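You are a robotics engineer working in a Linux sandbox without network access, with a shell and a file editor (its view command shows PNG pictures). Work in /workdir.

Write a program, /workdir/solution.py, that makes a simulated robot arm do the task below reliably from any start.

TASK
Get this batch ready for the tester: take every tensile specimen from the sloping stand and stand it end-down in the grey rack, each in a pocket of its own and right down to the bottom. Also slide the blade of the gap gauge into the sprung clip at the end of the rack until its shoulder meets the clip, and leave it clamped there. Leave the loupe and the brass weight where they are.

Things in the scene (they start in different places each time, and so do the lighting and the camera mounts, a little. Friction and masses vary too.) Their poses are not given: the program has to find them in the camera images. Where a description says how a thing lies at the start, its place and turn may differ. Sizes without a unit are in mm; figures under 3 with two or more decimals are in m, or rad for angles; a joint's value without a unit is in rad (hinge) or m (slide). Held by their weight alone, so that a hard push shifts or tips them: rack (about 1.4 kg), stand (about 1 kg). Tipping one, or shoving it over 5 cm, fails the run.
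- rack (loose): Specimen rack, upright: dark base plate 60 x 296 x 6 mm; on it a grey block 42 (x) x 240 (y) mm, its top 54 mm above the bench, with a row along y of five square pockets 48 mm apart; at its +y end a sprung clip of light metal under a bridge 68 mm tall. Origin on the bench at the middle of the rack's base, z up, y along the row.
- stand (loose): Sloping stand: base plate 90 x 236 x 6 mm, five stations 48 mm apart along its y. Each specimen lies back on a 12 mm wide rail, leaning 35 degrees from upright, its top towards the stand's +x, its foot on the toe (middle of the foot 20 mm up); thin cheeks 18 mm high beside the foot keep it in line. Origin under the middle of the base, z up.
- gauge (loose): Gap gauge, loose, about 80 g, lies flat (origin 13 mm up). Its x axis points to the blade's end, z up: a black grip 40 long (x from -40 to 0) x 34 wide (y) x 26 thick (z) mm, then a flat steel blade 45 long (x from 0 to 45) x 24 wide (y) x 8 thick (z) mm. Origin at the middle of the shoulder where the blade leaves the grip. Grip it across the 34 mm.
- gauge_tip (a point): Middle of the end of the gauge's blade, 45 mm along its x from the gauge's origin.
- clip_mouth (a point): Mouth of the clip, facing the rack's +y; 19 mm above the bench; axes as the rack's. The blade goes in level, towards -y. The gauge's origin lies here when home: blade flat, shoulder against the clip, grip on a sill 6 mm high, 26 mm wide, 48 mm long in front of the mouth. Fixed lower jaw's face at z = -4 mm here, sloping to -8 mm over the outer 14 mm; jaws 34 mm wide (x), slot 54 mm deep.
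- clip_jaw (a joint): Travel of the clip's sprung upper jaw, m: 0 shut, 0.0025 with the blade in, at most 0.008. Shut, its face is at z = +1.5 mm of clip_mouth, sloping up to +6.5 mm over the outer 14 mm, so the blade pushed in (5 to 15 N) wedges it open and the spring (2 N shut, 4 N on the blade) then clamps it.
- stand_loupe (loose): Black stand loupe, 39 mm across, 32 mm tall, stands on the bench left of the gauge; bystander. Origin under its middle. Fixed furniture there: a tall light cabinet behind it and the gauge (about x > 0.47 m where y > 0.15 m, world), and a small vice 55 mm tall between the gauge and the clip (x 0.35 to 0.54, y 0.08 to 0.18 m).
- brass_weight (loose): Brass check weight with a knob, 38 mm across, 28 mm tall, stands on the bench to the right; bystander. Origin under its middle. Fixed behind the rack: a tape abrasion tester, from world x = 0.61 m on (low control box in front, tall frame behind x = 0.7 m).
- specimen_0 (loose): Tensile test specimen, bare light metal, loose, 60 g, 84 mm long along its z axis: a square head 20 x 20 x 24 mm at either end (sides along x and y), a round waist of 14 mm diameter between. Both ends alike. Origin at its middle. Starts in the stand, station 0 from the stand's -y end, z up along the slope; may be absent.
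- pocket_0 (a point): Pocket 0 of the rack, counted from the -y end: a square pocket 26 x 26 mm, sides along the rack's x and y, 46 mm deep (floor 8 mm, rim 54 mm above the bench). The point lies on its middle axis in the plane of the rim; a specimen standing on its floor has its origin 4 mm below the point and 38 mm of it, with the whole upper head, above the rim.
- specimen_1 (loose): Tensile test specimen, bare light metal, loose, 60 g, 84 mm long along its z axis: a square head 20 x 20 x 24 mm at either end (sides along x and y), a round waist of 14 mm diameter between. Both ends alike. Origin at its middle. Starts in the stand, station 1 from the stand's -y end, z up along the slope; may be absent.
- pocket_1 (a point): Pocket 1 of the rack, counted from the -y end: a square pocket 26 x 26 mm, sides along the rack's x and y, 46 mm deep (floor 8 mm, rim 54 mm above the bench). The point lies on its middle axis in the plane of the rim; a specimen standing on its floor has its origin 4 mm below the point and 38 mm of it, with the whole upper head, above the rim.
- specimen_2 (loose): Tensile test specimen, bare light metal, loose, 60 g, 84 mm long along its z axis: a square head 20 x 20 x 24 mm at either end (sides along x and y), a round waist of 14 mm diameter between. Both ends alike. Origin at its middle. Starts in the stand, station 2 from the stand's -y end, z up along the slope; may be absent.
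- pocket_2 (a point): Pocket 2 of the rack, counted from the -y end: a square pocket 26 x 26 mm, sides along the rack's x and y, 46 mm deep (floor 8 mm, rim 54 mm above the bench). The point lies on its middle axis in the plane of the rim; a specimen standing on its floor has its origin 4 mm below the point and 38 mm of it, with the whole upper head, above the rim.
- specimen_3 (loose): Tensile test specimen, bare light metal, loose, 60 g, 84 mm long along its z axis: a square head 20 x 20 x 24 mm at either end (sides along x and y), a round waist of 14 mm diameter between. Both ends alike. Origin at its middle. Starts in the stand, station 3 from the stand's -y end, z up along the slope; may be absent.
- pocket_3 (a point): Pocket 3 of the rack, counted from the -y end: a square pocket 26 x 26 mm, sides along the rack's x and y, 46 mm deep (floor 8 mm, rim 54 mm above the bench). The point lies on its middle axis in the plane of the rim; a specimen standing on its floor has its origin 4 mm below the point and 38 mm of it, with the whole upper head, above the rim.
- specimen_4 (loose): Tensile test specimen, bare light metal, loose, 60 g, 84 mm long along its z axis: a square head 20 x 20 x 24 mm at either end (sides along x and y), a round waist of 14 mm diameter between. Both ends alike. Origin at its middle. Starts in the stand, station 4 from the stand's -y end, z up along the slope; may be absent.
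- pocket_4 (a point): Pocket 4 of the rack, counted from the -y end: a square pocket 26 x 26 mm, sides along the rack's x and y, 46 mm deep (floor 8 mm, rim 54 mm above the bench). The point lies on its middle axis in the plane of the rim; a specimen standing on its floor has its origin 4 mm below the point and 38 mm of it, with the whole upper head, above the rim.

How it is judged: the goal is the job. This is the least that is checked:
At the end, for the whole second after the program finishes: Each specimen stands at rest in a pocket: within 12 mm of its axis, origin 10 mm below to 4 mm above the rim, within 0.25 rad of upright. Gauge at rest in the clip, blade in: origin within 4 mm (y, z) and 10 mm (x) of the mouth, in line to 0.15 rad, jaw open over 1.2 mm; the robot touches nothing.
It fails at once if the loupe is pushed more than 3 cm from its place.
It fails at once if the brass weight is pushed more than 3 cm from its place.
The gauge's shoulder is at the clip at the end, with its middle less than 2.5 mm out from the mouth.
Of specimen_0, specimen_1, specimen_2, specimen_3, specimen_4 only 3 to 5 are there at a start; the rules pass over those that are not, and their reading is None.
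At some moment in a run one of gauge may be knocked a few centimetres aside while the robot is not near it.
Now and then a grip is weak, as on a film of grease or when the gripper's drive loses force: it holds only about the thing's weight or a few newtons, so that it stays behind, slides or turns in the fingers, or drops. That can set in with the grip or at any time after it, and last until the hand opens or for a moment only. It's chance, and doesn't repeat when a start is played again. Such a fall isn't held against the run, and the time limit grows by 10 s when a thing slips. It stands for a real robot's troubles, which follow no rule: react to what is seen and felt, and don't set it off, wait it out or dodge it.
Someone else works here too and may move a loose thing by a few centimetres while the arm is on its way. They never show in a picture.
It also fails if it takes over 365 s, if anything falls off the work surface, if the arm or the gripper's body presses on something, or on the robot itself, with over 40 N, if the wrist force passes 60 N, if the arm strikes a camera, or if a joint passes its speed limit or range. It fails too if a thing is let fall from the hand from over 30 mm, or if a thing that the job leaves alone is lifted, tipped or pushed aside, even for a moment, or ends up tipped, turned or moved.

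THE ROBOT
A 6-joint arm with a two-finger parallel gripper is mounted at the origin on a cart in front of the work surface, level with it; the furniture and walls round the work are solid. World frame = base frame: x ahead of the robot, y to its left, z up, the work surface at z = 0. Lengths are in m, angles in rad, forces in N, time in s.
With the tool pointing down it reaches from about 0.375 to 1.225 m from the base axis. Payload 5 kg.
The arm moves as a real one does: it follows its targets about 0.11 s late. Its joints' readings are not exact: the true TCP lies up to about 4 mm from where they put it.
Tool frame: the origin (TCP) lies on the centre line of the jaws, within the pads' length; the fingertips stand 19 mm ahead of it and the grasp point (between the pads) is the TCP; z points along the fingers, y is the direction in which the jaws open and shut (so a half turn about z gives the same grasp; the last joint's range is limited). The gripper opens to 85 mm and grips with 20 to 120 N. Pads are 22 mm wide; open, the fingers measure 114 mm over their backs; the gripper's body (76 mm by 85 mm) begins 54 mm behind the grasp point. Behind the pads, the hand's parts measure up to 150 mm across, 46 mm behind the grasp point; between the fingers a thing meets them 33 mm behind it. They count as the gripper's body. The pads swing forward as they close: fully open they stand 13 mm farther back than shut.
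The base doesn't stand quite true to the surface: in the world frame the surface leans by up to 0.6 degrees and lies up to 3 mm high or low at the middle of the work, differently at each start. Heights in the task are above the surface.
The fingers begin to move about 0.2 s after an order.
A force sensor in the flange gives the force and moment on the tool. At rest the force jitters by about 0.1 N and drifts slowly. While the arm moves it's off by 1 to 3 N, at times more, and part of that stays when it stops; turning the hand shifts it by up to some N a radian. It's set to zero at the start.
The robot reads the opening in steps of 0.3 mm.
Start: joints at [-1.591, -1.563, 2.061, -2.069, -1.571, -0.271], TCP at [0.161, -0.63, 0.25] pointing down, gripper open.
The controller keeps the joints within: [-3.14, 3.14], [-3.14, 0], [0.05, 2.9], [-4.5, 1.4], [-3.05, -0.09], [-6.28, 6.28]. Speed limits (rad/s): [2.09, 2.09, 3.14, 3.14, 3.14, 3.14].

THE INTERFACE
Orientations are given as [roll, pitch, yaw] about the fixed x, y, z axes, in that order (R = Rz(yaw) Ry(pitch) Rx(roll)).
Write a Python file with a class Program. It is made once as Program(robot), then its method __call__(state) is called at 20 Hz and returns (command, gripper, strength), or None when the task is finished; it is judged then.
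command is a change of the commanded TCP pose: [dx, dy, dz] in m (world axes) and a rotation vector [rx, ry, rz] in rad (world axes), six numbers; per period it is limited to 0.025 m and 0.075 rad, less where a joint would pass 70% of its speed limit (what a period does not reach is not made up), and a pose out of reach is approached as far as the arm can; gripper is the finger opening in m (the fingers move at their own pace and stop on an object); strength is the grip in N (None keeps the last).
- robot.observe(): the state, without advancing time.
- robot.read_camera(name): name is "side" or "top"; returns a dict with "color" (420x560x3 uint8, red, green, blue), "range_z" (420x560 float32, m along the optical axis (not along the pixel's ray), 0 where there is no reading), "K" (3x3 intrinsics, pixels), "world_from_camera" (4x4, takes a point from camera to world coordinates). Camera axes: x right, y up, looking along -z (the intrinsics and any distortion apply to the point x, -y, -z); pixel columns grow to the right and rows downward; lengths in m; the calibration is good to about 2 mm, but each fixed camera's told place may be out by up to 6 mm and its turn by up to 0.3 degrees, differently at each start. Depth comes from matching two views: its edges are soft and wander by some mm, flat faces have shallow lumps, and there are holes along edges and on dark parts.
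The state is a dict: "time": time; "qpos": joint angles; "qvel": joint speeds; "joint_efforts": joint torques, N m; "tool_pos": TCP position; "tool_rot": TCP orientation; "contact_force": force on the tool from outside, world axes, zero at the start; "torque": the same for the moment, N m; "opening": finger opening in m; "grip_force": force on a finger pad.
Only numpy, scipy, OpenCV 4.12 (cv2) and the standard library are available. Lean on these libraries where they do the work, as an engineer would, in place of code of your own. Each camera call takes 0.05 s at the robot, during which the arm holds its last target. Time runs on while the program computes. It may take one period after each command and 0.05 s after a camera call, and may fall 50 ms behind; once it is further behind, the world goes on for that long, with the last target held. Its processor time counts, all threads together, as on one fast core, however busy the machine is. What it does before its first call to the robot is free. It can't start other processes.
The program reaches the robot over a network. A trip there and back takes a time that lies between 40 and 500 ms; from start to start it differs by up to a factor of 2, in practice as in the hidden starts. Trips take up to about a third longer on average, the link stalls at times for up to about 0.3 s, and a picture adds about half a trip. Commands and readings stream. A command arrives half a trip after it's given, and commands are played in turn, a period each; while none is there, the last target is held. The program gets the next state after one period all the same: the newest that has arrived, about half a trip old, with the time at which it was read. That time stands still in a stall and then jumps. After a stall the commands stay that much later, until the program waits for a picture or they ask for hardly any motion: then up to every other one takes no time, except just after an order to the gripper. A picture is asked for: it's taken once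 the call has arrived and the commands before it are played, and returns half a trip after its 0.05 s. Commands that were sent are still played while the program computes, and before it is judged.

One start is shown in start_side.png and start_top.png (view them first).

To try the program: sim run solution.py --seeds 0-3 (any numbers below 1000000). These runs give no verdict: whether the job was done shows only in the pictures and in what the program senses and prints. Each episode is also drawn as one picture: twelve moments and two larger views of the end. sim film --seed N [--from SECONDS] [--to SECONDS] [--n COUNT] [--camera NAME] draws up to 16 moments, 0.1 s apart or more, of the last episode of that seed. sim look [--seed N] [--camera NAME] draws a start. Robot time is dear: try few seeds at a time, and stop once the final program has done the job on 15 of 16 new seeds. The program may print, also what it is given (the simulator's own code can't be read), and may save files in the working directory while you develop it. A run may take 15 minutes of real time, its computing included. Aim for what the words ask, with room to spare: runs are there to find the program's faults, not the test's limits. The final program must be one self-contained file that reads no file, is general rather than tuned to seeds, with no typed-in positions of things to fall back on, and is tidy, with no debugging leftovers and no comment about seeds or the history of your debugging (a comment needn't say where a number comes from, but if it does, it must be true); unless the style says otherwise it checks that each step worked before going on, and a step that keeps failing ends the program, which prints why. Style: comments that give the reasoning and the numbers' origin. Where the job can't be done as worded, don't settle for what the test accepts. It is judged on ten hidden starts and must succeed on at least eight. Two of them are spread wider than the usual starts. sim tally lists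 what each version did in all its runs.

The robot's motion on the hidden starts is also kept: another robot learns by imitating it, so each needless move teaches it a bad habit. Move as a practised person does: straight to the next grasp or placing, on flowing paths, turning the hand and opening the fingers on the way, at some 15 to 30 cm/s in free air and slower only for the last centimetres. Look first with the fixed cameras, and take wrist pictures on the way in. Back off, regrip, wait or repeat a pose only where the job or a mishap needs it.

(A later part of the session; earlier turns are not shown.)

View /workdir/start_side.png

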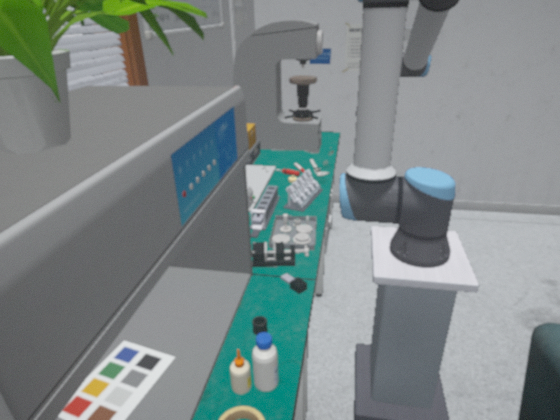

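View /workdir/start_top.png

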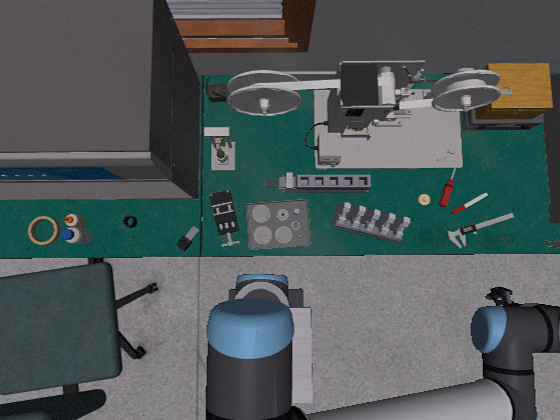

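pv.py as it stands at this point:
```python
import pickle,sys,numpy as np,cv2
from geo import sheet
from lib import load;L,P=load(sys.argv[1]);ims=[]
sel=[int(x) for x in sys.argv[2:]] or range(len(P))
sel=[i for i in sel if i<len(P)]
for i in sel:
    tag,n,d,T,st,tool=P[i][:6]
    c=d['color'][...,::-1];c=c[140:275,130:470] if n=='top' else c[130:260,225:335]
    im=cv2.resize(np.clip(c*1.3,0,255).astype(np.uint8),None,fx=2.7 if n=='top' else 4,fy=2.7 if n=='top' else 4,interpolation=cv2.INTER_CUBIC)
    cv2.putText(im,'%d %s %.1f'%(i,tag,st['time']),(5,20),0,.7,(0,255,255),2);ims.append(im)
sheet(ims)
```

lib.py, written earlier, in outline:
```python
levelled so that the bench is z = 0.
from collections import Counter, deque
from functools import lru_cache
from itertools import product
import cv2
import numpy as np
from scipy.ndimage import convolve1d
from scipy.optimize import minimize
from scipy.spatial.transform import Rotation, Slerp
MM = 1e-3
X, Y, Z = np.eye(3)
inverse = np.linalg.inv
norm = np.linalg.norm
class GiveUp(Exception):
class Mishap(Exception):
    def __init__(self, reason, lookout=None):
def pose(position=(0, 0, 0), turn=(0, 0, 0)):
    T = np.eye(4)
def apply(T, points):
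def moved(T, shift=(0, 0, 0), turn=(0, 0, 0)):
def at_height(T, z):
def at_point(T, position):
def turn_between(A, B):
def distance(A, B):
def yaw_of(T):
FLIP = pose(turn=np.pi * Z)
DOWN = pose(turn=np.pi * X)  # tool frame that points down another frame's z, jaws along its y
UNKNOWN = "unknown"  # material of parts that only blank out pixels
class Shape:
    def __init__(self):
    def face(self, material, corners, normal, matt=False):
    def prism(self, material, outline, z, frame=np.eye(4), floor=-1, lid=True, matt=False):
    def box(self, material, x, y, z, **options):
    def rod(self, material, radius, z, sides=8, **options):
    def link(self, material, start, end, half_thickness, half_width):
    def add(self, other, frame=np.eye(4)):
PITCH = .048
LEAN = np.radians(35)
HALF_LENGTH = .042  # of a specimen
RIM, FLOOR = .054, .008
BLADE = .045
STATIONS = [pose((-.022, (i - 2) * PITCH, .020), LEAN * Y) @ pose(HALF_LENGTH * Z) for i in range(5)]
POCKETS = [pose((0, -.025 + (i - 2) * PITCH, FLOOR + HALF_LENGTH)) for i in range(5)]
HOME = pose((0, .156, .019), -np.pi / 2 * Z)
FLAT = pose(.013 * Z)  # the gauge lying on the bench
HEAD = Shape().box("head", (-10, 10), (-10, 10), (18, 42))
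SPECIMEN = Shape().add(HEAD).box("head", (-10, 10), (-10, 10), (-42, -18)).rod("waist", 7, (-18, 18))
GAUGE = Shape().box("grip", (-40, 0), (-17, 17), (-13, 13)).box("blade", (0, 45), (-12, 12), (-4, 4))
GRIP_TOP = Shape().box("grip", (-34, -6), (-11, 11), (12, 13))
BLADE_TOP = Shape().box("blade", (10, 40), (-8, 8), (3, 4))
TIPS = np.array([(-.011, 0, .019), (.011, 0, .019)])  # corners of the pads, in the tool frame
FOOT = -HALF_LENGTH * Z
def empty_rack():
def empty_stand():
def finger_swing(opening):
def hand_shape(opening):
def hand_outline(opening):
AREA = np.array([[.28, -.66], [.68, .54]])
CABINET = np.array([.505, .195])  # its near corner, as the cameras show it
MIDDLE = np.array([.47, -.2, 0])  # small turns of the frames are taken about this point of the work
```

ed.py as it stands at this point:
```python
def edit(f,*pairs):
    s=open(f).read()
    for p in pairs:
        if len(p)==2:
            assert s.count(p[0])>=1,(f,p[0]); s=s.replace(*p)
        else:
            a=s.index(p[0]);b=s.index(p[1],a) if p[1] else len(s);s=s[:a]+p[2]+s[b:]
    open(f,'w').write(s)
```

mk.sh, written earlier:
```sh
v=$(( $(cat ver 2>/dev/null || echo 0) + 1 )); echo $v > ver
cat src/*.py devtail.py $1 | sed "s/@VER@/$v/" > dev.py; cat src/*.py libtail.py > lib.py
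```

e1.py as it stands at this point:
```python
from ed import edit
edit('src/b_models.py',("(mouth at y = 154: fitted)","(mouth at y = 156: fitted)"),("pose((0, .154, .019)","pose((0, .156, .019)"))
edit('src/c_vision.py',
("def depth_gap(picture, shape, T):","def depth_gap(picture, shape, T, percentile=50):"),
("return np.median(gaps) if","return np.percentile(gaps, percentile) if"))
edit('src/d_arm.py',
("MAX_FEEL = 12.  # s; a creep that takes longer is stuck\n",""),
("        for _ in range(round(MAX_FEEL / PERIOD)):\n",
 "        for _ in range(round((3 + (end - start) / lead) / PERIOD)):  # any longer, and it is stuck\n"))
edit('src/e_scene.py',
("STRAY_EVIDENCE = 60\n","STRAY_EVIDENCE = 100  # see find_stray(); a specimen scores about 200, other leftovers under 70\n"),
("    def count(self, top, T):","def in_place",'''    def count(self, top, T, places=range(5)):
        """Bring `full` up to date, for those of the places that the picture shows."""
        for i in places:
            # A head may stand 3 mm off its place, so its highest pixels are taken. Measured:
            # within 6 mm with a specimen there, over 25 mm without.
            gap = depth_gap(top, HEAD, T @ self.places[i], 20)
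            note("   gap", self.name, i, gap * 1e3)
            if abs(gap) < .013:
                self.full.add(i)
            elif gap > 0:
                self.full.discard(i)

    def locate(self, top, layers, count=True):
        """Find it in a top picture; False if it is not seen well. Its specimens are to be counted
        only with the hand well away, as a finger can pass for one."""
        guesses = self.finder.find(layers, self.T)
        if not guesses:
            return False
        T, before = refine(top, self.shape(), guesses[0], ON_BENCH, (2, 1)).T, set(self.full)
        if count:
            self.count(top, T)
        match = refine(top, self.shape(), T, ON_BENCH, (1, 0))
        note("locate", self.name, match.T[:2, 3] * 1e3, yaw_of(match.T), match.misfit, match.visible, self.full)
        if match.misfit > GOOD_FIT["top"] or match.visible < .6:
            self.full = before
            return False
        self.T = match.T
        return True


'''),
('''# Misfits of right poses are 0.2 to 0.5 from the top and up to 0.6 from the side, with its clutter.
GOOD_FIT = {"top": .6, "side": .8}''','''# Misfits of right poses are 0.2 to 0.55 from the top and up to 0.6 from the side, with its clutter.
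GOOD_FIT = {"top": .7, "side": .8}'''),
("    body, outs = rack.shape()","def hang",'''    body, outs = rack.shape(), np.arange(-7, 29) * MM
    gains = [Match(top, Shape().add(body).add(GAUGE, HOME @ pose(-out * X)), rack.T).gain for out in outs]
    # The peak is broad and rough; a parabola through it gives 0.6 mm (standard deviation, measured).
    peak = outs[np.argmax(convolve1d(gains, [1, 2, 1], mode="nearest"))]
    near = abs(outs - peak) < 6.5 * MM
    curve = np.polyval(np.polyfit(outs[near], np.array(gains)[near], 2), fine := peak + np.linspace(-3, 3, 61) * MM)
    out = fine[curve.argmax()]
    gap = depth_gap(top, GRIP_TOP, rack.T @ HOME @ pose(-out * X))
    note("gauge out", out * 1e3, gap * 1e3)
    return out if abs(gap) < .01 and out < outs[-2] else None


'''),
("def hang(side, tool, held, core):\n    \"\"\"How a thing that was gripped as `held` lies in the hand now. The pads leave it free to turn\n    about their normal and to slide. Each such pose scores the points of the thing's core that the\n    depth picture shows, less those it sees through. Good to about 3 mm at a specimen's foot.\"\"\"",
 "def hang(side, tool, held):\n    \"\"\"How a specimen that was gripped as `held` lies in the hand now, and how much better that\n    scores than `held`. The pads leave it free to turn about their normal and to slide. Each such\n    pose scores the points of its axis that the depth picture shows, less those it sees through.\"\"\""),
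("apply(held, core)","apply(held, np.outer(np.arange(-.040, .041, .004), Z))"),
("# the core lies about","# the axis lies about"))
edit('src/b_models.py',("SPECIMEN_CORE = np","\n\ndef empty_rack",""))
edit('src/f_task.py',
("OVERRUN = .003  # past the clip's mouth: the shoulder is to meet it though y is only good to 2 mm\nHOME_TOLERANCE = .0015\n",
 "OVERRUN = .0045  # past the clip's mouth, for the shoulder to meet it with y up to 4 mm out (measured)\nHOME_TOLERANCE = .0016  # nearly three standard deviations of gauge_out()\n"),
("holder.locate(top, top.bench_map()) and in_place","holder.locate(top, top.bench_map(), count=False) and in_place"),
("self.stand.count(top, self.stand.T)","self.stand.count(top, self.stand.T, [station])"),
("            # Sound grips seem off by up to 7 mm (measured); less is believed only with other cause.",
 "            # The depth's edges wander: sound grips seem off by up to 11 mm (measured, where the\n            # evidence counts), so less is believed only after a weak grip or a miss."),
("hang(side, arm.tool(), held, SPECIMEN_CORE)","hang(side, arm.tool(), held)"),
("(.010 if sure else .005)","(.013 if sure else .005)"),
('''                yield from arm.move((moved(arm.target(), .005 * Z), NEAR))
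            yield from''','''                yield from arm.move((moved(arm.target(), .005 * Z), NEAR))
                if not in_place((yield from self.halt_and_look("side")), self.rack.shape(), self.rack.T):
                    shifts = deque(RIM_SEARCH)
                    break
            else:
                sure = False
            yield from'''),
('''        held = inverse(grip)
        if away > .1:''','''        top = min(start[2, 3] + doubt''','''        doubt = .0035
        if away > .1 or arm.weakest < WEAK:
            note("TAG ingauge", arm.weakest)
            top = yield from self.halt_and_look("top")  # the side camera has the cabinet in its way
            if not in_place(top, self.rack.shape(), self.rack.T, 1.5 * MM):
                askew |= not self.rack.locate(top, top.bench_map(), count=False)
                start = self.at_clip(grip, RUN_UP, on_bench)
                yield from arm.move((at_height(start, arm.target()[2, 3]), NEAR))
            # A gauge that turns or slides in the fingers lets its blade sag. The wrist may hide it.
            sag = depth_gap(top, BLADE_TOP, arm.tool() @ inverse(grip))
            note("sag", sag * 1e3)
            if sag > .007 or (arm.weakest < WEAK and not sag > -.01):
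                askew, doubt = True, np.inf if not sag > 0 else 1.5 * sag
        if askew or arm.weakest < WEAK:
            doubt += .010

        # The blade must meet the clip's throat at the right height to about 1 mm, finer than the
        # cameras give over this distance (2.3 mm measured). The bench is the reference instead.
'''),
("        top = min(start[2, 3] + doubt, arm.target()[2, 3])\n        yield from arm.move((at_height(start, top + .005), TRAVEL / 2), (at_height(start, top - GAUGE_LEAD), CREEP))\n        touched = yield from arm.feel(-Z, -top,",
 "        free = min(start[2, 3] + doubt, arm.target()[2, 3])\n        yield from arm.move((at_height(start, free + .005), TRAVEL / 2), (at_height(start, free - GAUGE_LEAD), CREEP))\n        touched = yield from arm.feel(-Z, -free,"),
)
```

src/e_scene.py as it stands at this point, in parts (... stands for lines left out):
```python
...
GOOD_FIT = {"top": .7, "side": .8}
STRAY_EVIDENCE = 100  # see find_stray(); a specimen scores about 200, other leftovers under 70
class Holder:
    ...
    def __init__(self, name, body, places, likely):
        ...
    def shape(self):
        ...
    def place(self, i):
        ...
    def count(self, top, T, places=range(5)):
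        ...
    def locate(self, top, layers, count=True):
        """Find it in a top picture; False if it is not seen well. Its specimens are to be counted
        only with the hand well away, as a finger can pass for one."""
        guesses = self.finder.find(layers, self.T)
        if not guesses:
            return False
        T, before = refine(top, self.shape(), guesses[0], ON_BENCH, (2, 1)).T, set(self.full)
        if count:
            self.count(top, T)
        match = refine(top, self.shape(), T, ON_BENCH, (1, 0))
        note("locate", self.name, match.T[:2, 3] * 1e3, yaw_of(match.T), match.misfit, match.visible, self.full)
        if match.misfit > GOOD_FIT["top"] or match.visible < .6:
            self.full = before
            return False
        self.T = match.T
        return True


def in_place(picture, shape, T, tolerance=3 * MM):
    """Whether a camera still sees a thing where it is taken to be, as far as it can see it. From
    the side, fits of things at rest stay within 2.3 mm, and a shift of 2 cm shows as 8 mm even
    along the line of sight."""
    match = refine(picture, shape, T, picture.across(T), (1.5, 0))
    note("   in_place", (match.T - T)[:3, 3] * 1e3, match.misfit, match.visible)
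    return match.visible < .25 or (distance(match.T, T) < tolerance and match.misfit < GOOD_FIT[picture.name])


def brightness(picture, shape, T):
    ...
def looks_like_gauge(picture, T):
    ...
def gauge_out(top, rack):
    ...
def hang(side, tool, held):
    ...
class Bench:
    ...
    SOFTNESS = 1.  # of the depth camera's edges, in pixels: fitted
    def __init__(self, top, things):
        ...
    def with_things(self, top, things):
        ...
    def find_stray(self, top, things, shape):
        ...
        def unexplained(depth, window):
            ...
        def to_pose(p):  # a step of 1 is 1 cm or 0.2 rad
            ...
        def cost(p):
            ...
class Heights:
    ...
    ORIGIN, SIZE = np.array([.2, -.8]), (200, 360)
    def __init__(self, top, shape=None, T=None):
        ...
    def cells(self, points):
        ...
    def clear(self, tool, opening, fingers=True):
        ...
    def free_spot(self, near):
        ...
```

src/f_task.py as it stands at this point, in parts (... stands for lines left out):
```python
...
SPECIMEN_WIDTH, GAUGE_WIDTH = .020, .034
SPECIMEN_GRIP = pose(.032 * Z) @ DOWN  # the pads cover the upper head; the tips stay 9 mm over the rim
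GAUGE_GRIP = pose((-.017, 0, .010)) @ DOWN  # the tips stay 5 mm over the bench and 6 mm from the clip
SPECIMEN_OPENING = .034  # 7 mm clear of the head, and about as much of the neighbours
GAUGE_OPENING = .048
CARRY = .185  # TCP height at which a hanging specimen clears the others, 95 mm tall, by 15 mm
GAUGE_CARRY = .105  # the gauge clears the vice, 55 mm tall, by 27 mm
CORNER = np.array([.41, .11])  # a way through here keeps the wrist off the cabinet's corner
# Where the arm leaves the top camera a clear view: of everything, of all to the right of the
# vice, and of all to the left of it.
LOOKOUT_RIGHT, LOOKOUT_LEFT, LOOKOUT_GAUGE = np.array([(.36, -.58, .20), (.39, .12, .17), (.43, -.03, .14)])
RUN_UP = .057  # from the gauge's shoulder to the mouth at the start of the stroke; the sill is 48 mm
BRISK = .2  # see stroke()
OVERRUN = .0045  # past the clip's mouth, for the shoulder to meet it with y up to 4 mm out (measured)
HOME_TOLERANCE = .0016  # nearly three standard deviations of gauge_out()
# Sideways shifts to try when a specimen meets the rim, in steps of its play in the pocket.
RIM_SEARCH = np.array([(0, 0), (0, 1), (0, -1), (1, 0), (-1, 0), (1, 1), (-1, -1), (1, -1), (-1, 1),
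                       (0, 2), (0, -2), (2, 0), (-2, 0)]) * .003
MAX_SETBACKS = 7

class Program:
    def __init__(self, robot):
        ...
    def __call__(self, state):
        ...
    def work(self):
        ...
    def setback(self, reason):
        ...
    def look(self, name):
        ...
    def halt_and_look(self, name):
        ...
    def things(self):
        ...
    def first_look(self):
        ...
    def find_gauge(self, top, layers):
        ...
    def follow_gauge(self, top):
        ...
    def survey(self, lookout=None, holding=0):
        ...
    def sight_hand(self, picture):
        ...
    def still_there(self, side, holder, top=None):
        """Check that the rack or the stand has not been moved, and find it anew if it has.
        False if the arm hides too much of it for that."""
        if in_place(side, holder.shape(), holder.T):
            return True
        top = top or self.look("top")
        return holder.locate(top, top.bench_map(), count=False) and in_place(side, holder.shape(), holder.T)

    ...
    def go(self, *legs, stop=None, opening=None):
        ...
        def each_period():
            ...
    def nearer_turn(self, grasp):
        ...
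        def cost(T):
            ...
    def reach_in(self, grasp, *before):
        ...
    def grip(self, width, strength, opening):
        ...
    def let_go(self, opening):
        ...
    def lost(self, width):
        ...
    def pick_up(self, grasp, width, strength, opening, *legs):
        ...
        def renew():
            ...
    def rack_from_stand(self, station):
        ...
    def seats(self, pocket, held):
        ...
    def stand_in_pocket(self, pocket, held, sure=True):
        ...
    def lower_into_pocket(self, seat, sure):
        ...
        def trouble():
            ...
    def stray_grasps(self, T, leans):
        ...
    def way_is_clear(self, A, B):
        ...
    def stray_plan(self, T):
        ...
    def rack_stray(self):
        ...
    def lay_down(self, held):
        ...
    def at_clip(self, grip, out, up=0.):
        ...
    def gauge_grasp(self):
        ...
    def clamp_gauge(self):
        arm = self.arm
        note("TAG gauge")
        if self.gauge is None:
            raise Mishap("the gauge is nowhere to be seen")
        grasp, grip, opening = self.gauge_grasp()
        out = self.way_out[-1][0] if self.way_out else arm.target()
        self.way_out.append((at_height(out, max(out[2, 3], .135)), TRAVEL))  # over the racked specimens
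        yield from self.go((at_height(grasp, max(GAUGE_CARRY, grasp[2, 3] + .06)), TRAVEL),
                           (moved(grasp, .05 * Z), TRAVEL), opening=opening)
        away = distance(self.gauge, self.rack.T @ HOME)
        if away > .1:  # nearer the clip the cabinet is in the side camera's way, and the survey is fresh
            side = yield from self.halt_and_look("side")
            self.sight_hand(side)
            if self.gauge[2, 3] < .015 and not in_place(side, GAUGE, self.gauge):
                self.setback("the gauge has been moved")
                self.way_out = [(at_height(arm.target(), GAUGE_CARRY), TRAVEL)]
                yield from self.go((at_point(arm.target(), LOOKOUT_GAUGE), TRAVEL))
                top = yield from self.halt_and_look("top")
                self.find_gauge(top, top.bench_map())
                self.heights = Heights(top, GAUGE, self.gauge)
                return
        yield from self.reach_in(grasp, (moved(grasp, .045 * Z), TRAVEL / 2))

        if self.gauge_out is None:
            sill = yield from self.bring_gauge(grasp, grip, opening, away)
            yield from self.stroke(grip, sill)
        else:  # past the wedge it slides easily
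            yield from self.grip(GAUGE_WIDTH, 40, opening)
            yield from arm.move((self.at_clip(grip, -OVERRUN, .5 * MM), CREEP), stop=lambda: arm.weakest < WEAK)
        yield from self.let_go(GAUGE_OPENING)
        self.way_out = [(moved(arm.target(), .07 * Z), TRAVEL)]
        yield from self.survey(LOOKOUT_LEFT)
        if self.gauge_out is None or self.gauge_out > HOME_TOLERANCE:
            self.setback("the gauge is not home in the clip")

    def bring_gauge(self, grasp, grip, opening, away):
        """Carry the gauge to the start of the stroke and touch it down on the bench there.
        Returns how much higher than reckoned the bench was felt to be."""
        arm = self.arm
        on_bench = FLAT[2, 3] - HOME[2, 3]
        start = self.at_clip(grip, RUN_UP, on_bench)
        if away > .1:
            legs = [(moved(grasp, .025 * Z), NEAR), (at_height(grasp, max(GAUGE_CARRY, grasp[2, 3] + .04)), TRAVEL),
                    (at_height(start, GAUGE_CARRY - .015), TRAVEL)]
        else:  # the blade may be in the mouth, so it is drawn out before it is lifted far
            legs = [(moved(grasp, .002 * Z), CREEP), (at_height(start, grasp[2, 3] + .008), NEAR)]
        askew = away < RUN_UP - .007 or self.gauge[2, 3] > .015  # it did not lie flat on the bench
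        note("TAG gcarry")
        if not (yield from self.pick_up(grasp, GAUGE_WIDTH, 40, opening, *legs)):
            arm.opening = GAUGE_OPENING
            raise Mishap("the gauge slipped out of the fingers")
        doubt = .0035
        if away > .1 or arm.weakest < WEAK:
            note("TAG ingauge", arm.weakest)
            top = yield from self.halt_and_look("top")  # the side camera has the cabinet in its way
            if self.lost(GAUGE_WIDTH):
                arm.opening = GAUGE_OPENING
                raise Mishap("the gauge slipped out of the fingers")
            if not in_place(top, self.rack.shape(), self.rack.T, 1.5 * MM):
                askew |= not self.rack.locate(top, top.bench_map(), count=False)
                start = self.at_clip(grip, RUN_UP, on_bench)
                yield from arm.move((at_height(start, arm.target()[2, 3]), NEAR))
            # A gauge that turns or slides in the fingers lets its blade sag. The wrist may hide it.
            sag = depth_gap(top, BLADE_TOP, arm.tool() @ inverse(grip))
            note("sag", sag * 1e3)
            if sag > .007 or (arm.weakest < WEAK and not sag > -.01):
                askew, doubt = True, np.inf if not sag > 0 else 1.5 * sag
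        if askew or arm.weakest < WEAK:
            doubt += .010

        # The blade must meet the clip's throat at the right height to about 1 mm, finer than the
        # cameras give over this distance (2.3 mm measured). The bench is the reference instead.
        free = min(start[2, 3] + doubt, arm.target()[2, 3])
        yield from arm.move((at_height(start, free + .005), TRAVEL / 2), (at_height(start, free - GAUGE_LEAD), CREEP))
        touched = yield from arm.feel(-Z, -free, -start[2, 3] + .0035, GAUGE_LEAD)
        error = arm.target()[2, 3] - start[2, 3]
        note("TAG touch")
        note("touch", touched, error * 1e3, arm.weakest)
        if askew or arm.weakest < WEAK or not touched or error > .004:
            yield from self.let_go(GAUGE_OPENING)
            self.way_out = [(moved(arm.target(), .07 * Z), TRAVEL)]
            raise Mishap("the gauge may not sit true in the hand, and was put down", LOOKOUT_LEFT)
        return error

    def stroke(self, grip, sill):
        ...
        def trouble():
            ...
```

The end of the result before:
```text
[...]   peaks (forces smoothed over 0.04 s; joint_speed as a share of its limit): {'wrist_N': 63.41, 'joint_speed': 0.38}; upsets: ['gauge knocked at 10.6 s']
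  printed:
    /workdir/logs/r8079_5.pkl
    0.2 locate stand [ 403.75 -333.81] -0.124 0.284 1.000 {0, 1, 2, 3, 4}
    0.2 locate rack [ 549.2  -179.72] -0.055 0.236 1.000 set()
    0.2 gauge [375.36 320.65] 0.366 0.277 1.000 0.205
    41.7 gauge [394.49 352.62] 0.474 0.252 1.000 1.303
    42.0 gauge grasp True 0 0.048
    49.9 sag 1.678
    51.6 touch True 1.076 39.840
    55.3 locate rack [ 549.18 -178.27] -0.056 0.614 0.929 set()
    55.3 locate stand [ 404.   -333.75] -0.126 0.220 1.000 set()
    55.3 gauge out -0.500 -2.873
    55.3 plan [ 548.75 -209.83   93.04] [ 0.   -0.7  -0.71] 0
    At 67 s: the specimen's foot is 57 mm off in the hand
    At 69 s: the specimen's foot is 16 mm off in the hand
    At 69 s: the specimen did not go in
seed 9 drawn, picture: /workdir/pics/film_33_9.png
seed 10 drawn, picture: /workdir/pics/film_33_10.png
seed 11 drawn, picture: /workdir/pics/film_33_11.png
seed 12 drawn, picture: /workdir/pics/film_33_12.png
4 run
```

```bash
cd /workdir; export OMP_NUM_THREADS=1; tail -45 logs/r8079_5.txt | cut -c1-200; echo; sed -n '/TAG fetch 1/,/TAG survey/p' logs/r4195_5.txt; grep in_place logs/*_5.txt | cut -c6-80 | head -120; python3 pv.py 8079_5 0 15 16 17 18 19
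```

View /workdir/top.png

```text
49.9 sag 1.678
51.6 TAG touch
51.6 touch True 1.076 39.840
53.0    stroke
 [[ 57.   57.   56.9  56.9  56.9  57.   57.   57.   57.   57.   56.9  56.2  54.4  50.8  45.5  38.8  33.1  26.   21.3  17.6  14.9  12.6  10.5   8.5   6.5   4.6   2.6   1.4]
 [  0.4   0.3   1.    1.    1.    1.   -0.   -0.    0.1   0.1   0.2   0.6   0.8   1.2   1.2   1.1   1.1   2.    2.    1.    1.    1.4   1.4   1.2   1.2   1.4   1.4   1.4]
 [ -4.2  -8.6 -15.8 -22.3 -22.3  -9.5  -1.4   0.1   0.4   0.7   1.    1.    1.    0.6  -0.1  -0.1   0.9   3.8   5.5   5.7   5.7   4.8   4.8   4.9   4.9   4.8   4.8   4.8]]
54.8 TAG survey
55.3    gap rack 0 19.098
55.3    gap rack 1 23.331
55.3    gap rack 2 23.787
55.3    gap rack 3 30.667
55.3    gap rack 4 36.544
55.3 locate rack [ 549.18 -178.27] -0.056 0.614 0.929 set()
55.3    gap stand 0 28.570
55.3    gap stand 1 31.139
55.3    gap stand 2 35.218
55.3    gap stand 3 33.076
55.3    gap stand 4 29.411
55.3 locate stand [ 404.   -333.75] -0.126 0.220 1.000 set()
55.3 gauge out -0.500 -2.873
55.3    stray 228 -280.693 [ 548.15 -227.9    64.98] [265.59  65.74] 95
55.3    stray 228 -299.790 [ 548.76 -230.88   57.4 ] [90.05 44.55] 113
55.3    stray 228 -298.436 [ 549.37 -230.03   55.07] [89.27 39.05] 84
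55.3    stray 116 -261.717 [ 541.91 -304.08   50.72] [169.24  -0.68] 145
55.3    stray 116 -261.754 [ 542.12 -304.12   50.77] [349.69   0.16] 154
55.3    stray 116 -245.490 [ 542.12 -304.28   49.87] [239.21  -1.07] 110
55.3    stray 93 -214.377 [ 548.94 -160.25   50.16] [154.    -1.27] 113
55.3    stray 93 -224.762 [ 549.55 -160.8    49.95] [352.93  -1.39] 140
55.3    stray 93 -225.656 [ 549.19 -159.93   48.87] [266.37   2.15] 123
55.3    stray colour [ 4.62 -5.86  0.  ] 0.127 1.007
55.3 TAG stray
55.3 plan [ 548.75 -209.83   93.04] [ 0.   -0.7  -0.71] 0
64.2 gripped 19.040 34.726
66.7 TAG inhand 4.728
67.2 hand side [-1.57 -0.43  0.32] 0.242 0.773
67.2    in_place [-0.36 -0.11  0.06] 0.530 0.795
67.2    hang 12.062 -9.617 -44 14
At 67 s: the specimen's foot is 57 mm off in the hand
68.3 TAG inhand 4.728
68.8    in_place [-0.78 -0.36  0.34] 0.512 0.769
68.8    hang 17.726 14.188 0 16
At 69 s: the specimen's foot is 16 mm off in the hand
68.8 TAG insert
At 69 s: the specimen did not go in

11.5 TAG fetch 1
13.2 hand side [ 1.34  0.27 -0.22] 0.151 0.864
13.2    in_place [-1.51  0.24 -0.95] 0.202 1.000
13.2    in_place [2.81 0.   1.22] 0.382 0.992
13.8 locate rack [ 561.13 -272.36] -0.058 0.256 1.000 {0}
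13.8    in_place [2.92 0.07 1.12] 0.379 0.992
At 14 s: the rack or the stand has been moved
15.2 TAG survey
15.8 TAG fetch 1
18.2 hand side [ 0.58 -0.05  0.36] 0.140 0.865
18.2    in_place [-1.52  0.24 -0.95] 0.217 1.000
18.2    in_place [ 2.71 -0.01  1.19] 0.351 0.985
19.2 TAG carry
19.9 gripped 19.584 26.512
At 20 s: weak grip, gripping again
21.7 gripped 19.584 24.317
23.3 TAG inhand 24.176
23.9 hand side [-0.57 -0.26  0.44] 0.122 0.777
23.9    in_place [2.26 0.04 0.9 ] 0.342 0.958
23.9    hang 5.819 4.383 -4 0
23.9 TAG insert
27.1 TAG fetch 3
28.8 hand side [ 1.45  0.45 -0.62] 0.244 0.820
28.8    in_place [-1.58  0.44 -1.43] 0.213 1.000
28.8    in_place [2.48 0.07 0.93] 0.345 0.975
29.8 TAG carry
30.4 gripped 19.584 26.274
32.0 TAG inhand 26.058
32.7 hand side [-1.06 -0.5   0.81] 0.151 0.787
32.7    in_place [ 1.33 -0.06  0.71] 0.299 0.973
32.7    hang 3.816 3.395 4 -4
32.7 TAG insert
35.7    in_place [ 0.02 -0.13 -0.03] 0.190 1.000
35.8 TAG gauge
35.8 gauge grasp True 0 0.048
39.3 hand side [4.44 0.02 0.83] 0.185 0.791
39.3    in_place [-1.18 -0.53  0.48] 0.121 0.936
40.2 TAG gcarry
40.8 gripped 33.184 40.032
43.1 TAG ingauge 7.219
43.7    in_place [-0.04  0.15 -0.03] 0.308 0.957
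43.7 sag 9.062
50.0 TAG touch
50.0 touch True 8.277 7.219
At 51 s: the gauge may not sit true in the hand, and was put down
52.1 TAG survey
r4195_5.txt:4.3    in_place [-1.01  0.19 -0.7 ] 0.184 1.000
r4195_5.txt:4.3    in_place [ 1.28 -0.06  0.68] 0.288 0.983
r4195_5.txt:8.4    in_place [2.27 0.06 0.85] 0.305 0.982
r4195_5.txt:13.2    in_place [-1.51  0.24 -0.95] 0.202 1.000
r4195_5.txt:13.2    in_place [2.81 0.   1.22] 0.382 0.992
r4195_5.txt:13.8    in_place [2.92 0.07 1.12] 0.379 0.992
r4195_5.txt:18.2    in_place [-1.52  0.24 -0.95] 0.217 1.000
r4195_5.txt:18.2    in_place [ 2.71 -0.01  1.19] 0.351 0.985
r4195_5.txt:23.9    in_place [2.26 0.04 0.9 ] 0.342 0.958
r4195_5.txt:28.8    in_place [-1.58  0.44 -1.43] 0.213 1.000
r4195_5.txt:28.8    in_place [2.48 0.07 0.93] 0.345 0.975
r4195_5.txt:32.7    in_place [ 1.33 -0.06  0.71] 0.299 0.973
r4195_5.txt:35.7    in_place [ 0.02 -0.13 -0.03] 0.190 1.000
r4195_5.txt:39.3    in_place [-1.18 -0.53  0.48] 0.121 0.936
r4195_5.txt:43.7    in_place [-0.04  0.15 -0.03] 0.308 0.957
r4195_5.txt:55.5    in_place [0. 0. 0.] inf 0.000
r4195_5.txt:58.8    in_place [0.03 0.01 0.  ] 0.303 0.958
r6934_5.txt:4.1    in_place [ 0.6  -0.13  0.37] 0.239 0.933
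r6934_5.txt:4.1    in_place [ 0.41  0.29 -0.39] 0.478 0.988
r6934_5.txt:8.0    in_place [ 0.41  0.31 -0.42] 0.480 0.993
r6934_5.txt:10.3    in_place [ 5.47 -0.19  2.65] 1.043 0.832
r6934_5.txt:11.6    in_place [ 5.08 -0.46  3.01] 1.104 0.840
r6934_5.txt:11.9    in_place [ 0.38  0.23 -0.3 ] 0.291 1.000
r6934_5.txt:16.6    in_place [ 0.7   0.11 -0.08] 0.224 0.925
r6934_5.txt:16.6    in_place [ 0.3   0.23 -0.33] 0.348 1.000
r6934_5.txt:20.2    in_place [ 0.33  0.25 -0.35] 0.324 0.992
r6934_5.txt:24.7    in_place [ 0.45  0.14 -0.2 ] 0.216 0.901
r6934_5.txt:24.7    in_place [ 0.27  0.22 -0.33] 0.347 1.000
r6934_5.txt:28.2    in_place [ 0.33  0.21 -0.27] 0.276 0.953
r6934_5.txt:32.6    in_place [ 0.02  0.35 -0.7 ] 0.233 0.886
r6934_5.txt:32.6    in_place [ 0.26  0.15 -0.19] 0.358 1.000
r6934_5.txt:36.2    in_place [ 0.36  0.12 -0.1 ] 0.258 0.942
r6934_5.txt:39.1    in_place [-0.03 -0.11 -0.03] 0.219 1.000
r6934_5.txt:42.7    in_place [ 0.23 -0.19  0.26] 0.241 0.868
r6934_5.txt:47.1    in_place [-0.26 -0.02 -0.05] 0.390 0.959
r7717_5.txt:3.8    in_place [ 0.01  0.07 -0.14] 0.214 0.998
r7717_5.txt:3.8    in_place [ 0.59  0.21 -0.14] 0.297 0.956
r7717_5.txt:7.4    in_place [ 0.73  0.28 -0.22] 0.301 0.967
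r7717_5.txt:11.8    in_place [ 0.4   0.39 -0.72] 0.208 0.997
r7717_5.txt:11.8    in_place [ 0.42  0.28 -0.36] 0.326 0.936
r7717_5.txt:15.4    in_place [ 0.5   0.25 -0.26] 0.312 0.928
r7717_5.txt:19.9    in_place [-0.07  0.4  -0.88] 0.208 0.990
r7717_5.txt:19.9    in_place [ 0.61  0.31 -0.34] 0.299 0.981
r7717_5.txt:23.5    in_place [ 0.79  0.39 -0.41] 0.264 0.927
r7717_5.txt:27.9    in_place [-0.34  0.42 -0.99] 0.233 0.992
r7717_5.txt:27.9    in_place [ 0.62  0.45 -0.61] 0.286 0.960
r7717_5.txt:31.5    in_place [ 0.43  0.27 -0.35] 0.249 0.944
r7717_5.txt:35.9    in_place [-0.28  0.46 -1.07] 0.229 0.995
r7717_5.txt:35.9    in_place [-0.04  0.23 -0.46] 0.248 0.919
r7717_5.txt:39.4    in_place [ 0.5   0.31 -0.39] 0.232 0.945
r7717_5.txt:42.2    in_place [12.22 -2.76  0.09] 0.147 1.000
r7717_5.txt:45.8    in_place [ 0.42 -0.12  0.22] 0.139 0.865
r7717_5.txt:50.6    in_place [-0.09  0.07 -0.03] 0.290 0.960
r8079_5.txt:3.8    in_place [1.39 0.11 0.06] 0.273 0.978
r8079_5.txt:3.8    in_place [-0.48 -0.09 -0.03] 0.394 0.918
r8079_5.txt:7.5    in_place [-0.51 -0.11 -0.  ] 0.386 0.896
r8079_5.txt:11.8    in_place [ 0.71  0.21 -0.29] 0.255 0.971
r8079_5.txt:11.8    in_place [-0.38 -0.13  0.09] 0.398 0.927
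r8079_5.txt:15.3    in_place [-0.52 -0.1  -0.03] 0.374 0.908
r8079_5.txt:19.6    in_place [ 0.93  0.24 -0.32] 0.222 0.978
r8079_5.txt:19.6    in_place [-0.28 -0.17  0.2 ] 0.394 0.919
r8079_5.txt:23.2    in_place [-0.42 -0.19  0.18] 0.363 0.916
r8079_5.txt:27.5    in_place [ 1.02  0.24 -0.28] 0.237 0.971
r8079_5.txt:27.5    in_place [-0.48 -0.19  0.16] 0.407 0.910
r8079_5.txt:31.0    in_place [-0.44 -0.21  0.21] 0.376 0.909
r8079_5.txt:35.5    in_place [ 0.75  0.18 -0.23] 0.285 0.977
r8079_5.txt:35.5    in_place [-0.65 -0.25  0.19] 0.483 0.916
r8079_5.txt:39.0    in_place [-0.33 -0.26  0.35] 0.355 0.892
r8079_5.txt:41.7    in_place [-14.19   1.08  -0.49] 0.456 1.000
r8079_5.txt:45.0    in_place [-0.23 -0.04 -0.  ] 0.280 0.852
r8079_5.txt:49.9    in_place [-0.13 -0.51  0.03] 0.350 0.973
r8079_5.txt:67.2    in_place [-0.36 -0.11  0.06] 0.530 0.795
r8079_5.txt:68.8    in_place [-0.78 -0.36  0.34] 0.512 0.769
```

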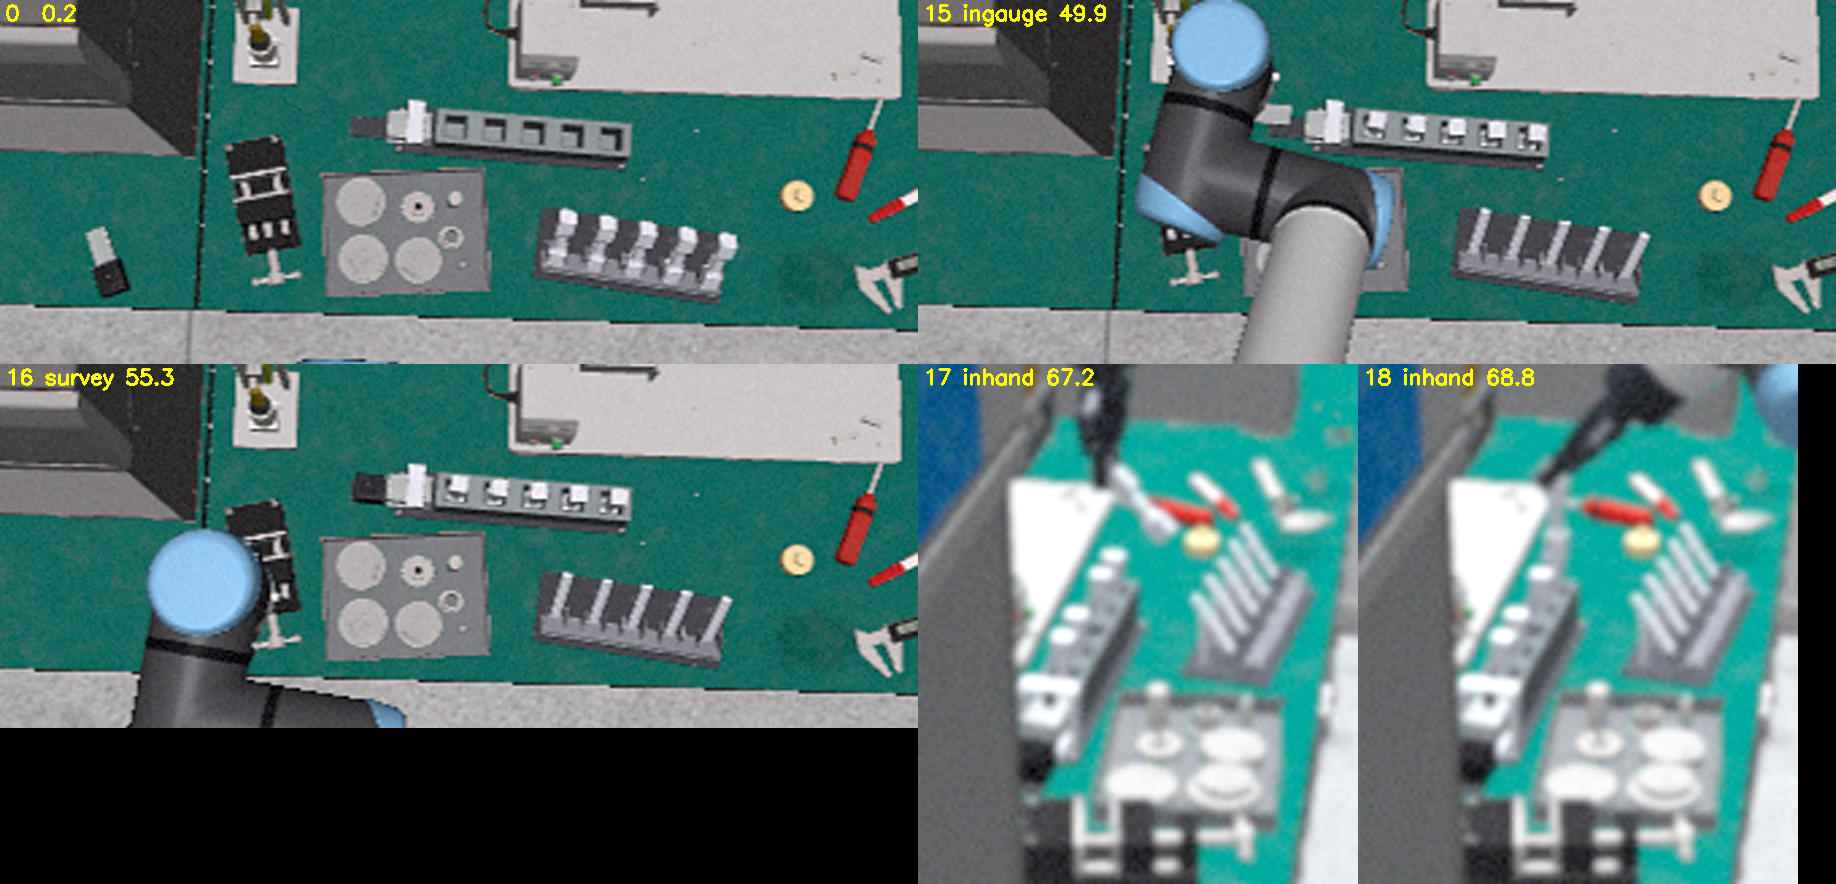

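```bash
cd /workdir; export OMP_NUM_THREADS=1; cat > t5.py <<'E'
from lib import *
L,P=load('8079_5');r=P[16];p=pic(r)
rack=Holder("rack", empty_rack(), POCKETS, range(5));rack.T=r[6]['rack'];print(rack.T[:2,3]*1e3)
g=rack.finder.find(p.bench_map(),rack.T)
for T in g[:4]+[rack.T]:
    m=refine(p,rack.shape(),T,ON_BENCH,(2,1));m2=refine(p,rack.shape(),m.T,ON_BENCH,(1,0))
    print(T[:2,3]*1e3,'%.2f'%yaw_of(T),m.T[:2,3]*1e3,m2.T[:2,3]*1e3,m2.misfit,m2.gain)
rack.finder=Finder(rack.shape(), np.arange(-.6, .61, .05))
print([T[:2,3]*1e3 for T in rack.finder.find(p.bench_map(),rack.T)[:3]])
E
python3 t5.py
```

```text
[ 549.2 -179.7]
[ 552. -184.] -0.05 [ 549.3 -180.4] [ 549.2 -180.5] 0.40417419671915616 3499.1390095663996
[ 552. -184.] -0.10 [ 549.3 -180.4] [ 549.2 -180.5] 0.40478173694677905 3497.2289177186476
[ 552. -184.] 0.00 [ 549.3 -180.4] [ 549.2 -180.5] 0.4038126061592735 3499.980792389806
[ 552. -184.] -0.15 [ 549.3 -180.4] [ 549.2 -180.5] 0.4042741471696189 3498.4100791300993
[ 549.2 -179.7] -0.05 [ 549.2 -180.4] [ 549.2 -180.5] 0.40482811420777065 3497.6166896529057
[array([ 552., -184.]), array([ 552., -184.]), array([ 552., -184.])]
```

```bash
cd /workdir; export OMP_NUM_THREADS=1; cat > t6.py <<'E'
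from lib import *
import lib,glob
ims=[]
for f in sorted(glob.glob('logs/*_5.pkl')):
    L,P=load(f)
    for r in P:
        if r[0].startswith('ingauge') and r[1]=='top':
            p=pic(r);tool=r[5];R=r[6]['rack']
            grip=GAUGE_GRIP if (tool[:3,0]@(R@HOME)[:3,0])>0 else GAUGE_GRIP@FLIP
            T=tool@inverse(grip)
            m=refine(p,GAUGE,T,ON_BENCH[:2],(1.5,0))
            print(f,(m.T-T)[:3,3]*1e3,'%.2f %.2f'%(m.misfit,m.visible));ims.append(show(m,8))
sheet(ims)
E
python3 t6.py
```

View /workdir/top.png

```text
logs/r4195_5.pkl [-1.8  4.1  0. ] 0.32 0.23
logs/r4195_5.pkl [0.1 0.9 0. ] 0.36 0.26
logs/r6934_5.pkl [-2.   0.9  0. ] 0.47 0.18
logs/r7717_5.pkl [-0.   5.5  0. ] 0.31 0.28
logs/r8079_5.pkl [-0.   5.7  0. ] 0.26 0.25
```

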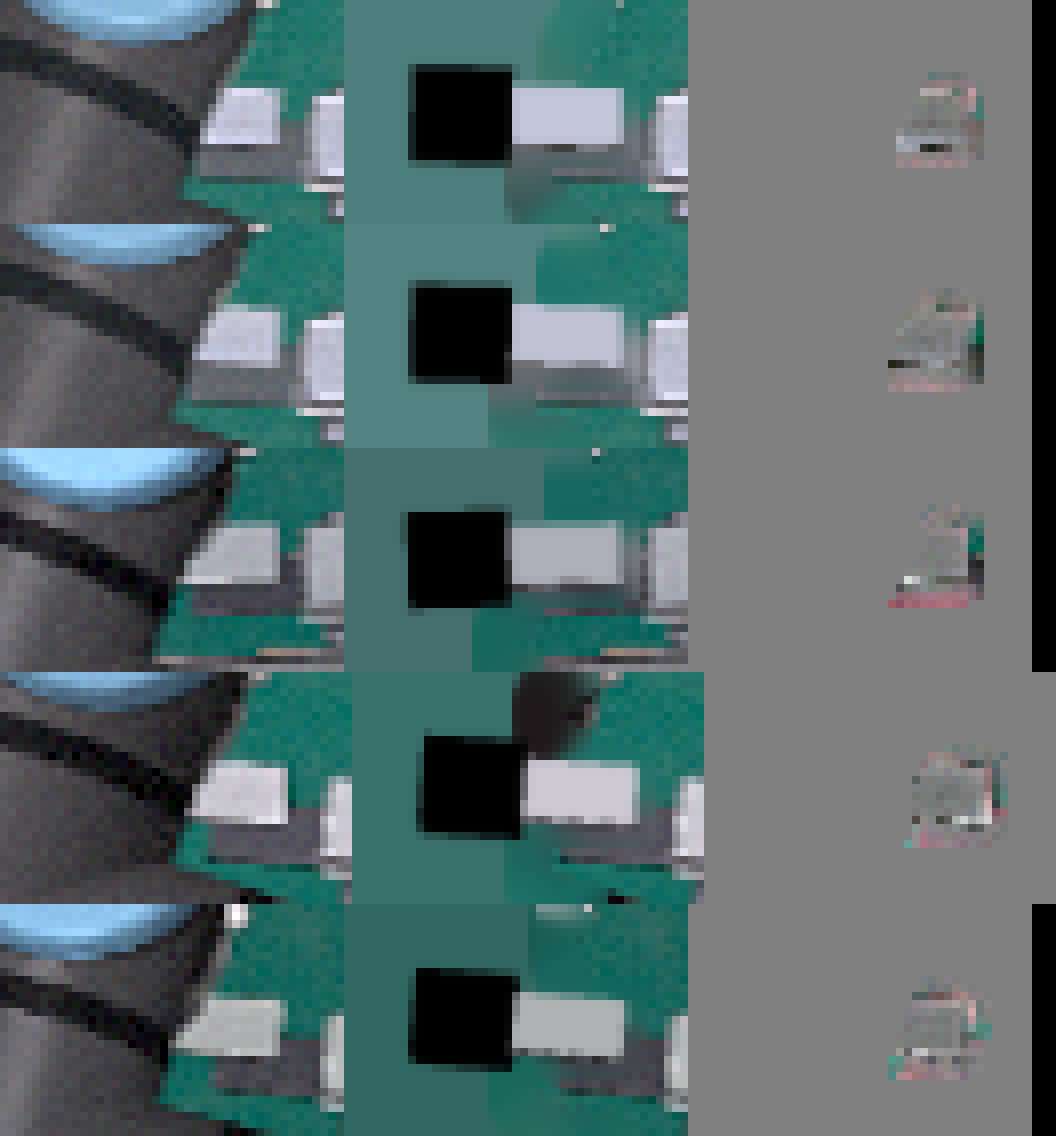

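```bash
cd /workdir; export OMP_NUM_THREADS=1; cat > e2.py <<'E'
from ed import edit
edit('src/e_scene.py',
('''        guesses = self.finder.find(layers, self.T)
        if not guesses:
            return False
        T, before = refine(top, self.shape(), guesses[0], ON_BENCH, (2, 1)).T, set(self.full)
''','''        if self.T is None:
            guesses = self.finder.find(layers)[:1]
        else:  # specimens have come or gone since the first search, so it takes new templates
            finder = Finder(self.shape(), yaw_of(self.T) + np.arange(-.3, .31, .1))
            guesses = [self.T] + finder.find(layers, self.T)[:1]
        if not guesses:
            return False
        T = max((refine(top, self.shape(), T, ON_BENCH, (2, 1)) for T in guesses), key=lambda match: match.gain).T
        before = set(self.full)
'''),
("tolerance=3 * MM","tolerance=3.5 * MM"),
("stay within 2.3 mm, and a shift of 2 cm shows as 8 mm even\n    along the line of sight.","stay within 3.1 mm, and shifts of 2 cm showed as 6 mm or more."),
("6 mm or more.\"\"\"","6 mm or more.\n    \"\"\""))
edit('src/f_task.py',
("count=False) and in_place(side, holder.shape(), holder.T)","count=False) and in_place(side, holder.shape(), holder.T, 6 * MM)"),
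("OVERRUN = .0045  # past the clip's mouth, for the shoulder to meet it with y up to 4 mm out (measured)","OVERRUN = .0025  # past the clip's mouth, so that the shoulder meets it though the blade's y is 1 or 2 mm out"),
("            sill = yield from self.bring_gauge(grasp, grip, opening, away)\n            yield from self.stroke(grip, sill)",
 "            yield from self.stroke(*(yield from self.bring_gauge(grasp, grip, opening, away)))"),
("        Returns how much higher than reckoned the bench was felt to be.","        Returns the grip as seen there, and how much higher than reckoned the bench was felt to be."),
("        doubt = .0035\n","        free = min(",'''
        note("TAG ingauge", arm.weakest)
        top = yield from self.halt_and_look("top")  # the side camera has the cabinet in its way
        if self.lost(GAUGE_WIDTH):
            arm.opening = GAUGE_OPENING
            raise Mishap("the gauge slipped out of the fingers")
        if not in_place(top, self.rack.shape(), self.rack.T, 1.5 * MM):
            askew |= not self.rack.locate(top, top.bench_map(), count=False)
        # The blade shows beside the wrist, so its place is taken from the same picture as the
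        # clip's. If the gauge has turned or slid in the fingers, the blade sags.
        T = arm.tool() @ inverse(grip)
        blade, sag = refine(top, GAUGE, T, ON_BENCH[:2], (1.5, 0)), depth_gap(top, BLADE_TOP, T)
        note("sag", sag * 1e3, (blade.T - T)[:2, 3] * 1e3, blade.misfit, blade.visible)
        if blade.visible > .12 and blade.misfit < GOOD_FIT["top"] and distance(blade.T, T) < .01:
            grip = inverse(blade.T) @ arm.tool()
        start = self.at_clip(grip, RUN_UP, on_bench)
        askew |= arm.weakest < WEAK or sag > .007  # sound grips show up to 3.5 mm either way
        doubt = .0035 if not askew else .012 + 1.5 * max(sag, 0) if sag > -.01 else np.inf

        # The blade must meet the clip's throat at the right height to about 1 mm, finer than the
        # cameras give over this distance (2.3 mm measured). The bench is the reference instead.
'''),
("        yield from arm.move((at_height(start, free + .005), TRAVEL / 2), (at_height(start, free - GAUGE_LEAD), CREEP))",
 "        yield from arm.move((at_height(start, arm.target()[2, 3]), NEAR), (at_height(start, free + .005), TRAVEL / 2),\n                            (at_height(start, free - GAUGE_LEAD), CREEP))"),
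("        return error\n","        return grip, error\n"),
)
E
python3 e2.py; sh mk.sh; cat > t7.py <<'E'
from lib import *
import lib,glob
for f in sorted(glob.glob('logs/*_[35].pkl')):
    L,P=load(f)
    for r in P:
        if r[0].startswith('survey') and r[1]=='top' and r[4]['time']<60:
            p=pic(r);lay=p.bench_map()
            for h,k,kf in ((Holder("rack", empty_rack(), POCKETS, []),'rack','rf'),(Holder("stand", empty_stand(), STATIONS, range(5)),'stand','sf')):
              out=[]
              for d in ((0,0),(.02,.025),(-.03,.01),(0,-.04),(0,.048)):
                h.T=moved(r[6][k],(*d,0),.08*Z*(d[0]!=0));h.full=set(r[6][kf]);lib.note=lambda *a:None
                t=time.time();ok=h.locate(p,lay);out.append('%d %s %s'%(ok,np.round(h.T[:2,3]*1e3),''.join(map(str,sorted(h.full)))))
              print(f[6:12],k,set(out),'%.2f'%(time.time()-t))
E
python3 t7.py
```

```text
4195_5 rack {'1 [ 561. -272.] 0'} 0.11
4195_5 stand {'1 [ 441. -421.] 13'} 0.12
4195_5 rack {'1 [ 561. -272.] 012'} 0.11
4195_5 stand {'1 [ 442. -421.] '} 0.12
5816_3 rack {'1 [ 560. -172.] 012'} 0.13
5816_3 stand {'1 [ 407. -318.] '} 0.10
6934_5 rack {'1 [ 549. -246.] 0123'} 0.10
6934_5 stand {'1 [ 404. -296.] '} 0.08
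7717_5 rack {'1 [ 551. -231.] 01234'} 0.09
7717_5 stand {'1 [ 423. -357.] '} 0.11
8079_5 rack {'1 [ 549. -180.] 01234'} 0.10
8079_5 stand {'1 [ 404. -334.] '} 0.10
8563_3 rack {'1 [ 556. -232.] 0123'} 0.11
8563_3 stand {'1 [ 416. -380.] '} 0.12
9305_3 rack {'1 [ 564. -316.] 123'} 0.12
9305_3 stand {'1 [ 422. -328.] '} 0.11
9305_3 rack {'1 [ 563. -320.] 123'} 0.09
9305_3 stand {'1 [ 422. -328.] '} 0.09
9305_3 rack {'1 [ 563. -324.] 123'} 0.12
9305_3 stand {'1 [ 422. -328.] '} 0.11
9831_3 rack {'1 [ 551. -301.] 0'} 0.11
9831_3 stand {'1 [ 430. -384.] 34'} 0.15
9831_3 rack {'1 [ 551. -300.] 012'} 0.09
9831_3 stand {'1 [ 430. -384.] '} 0.10
```

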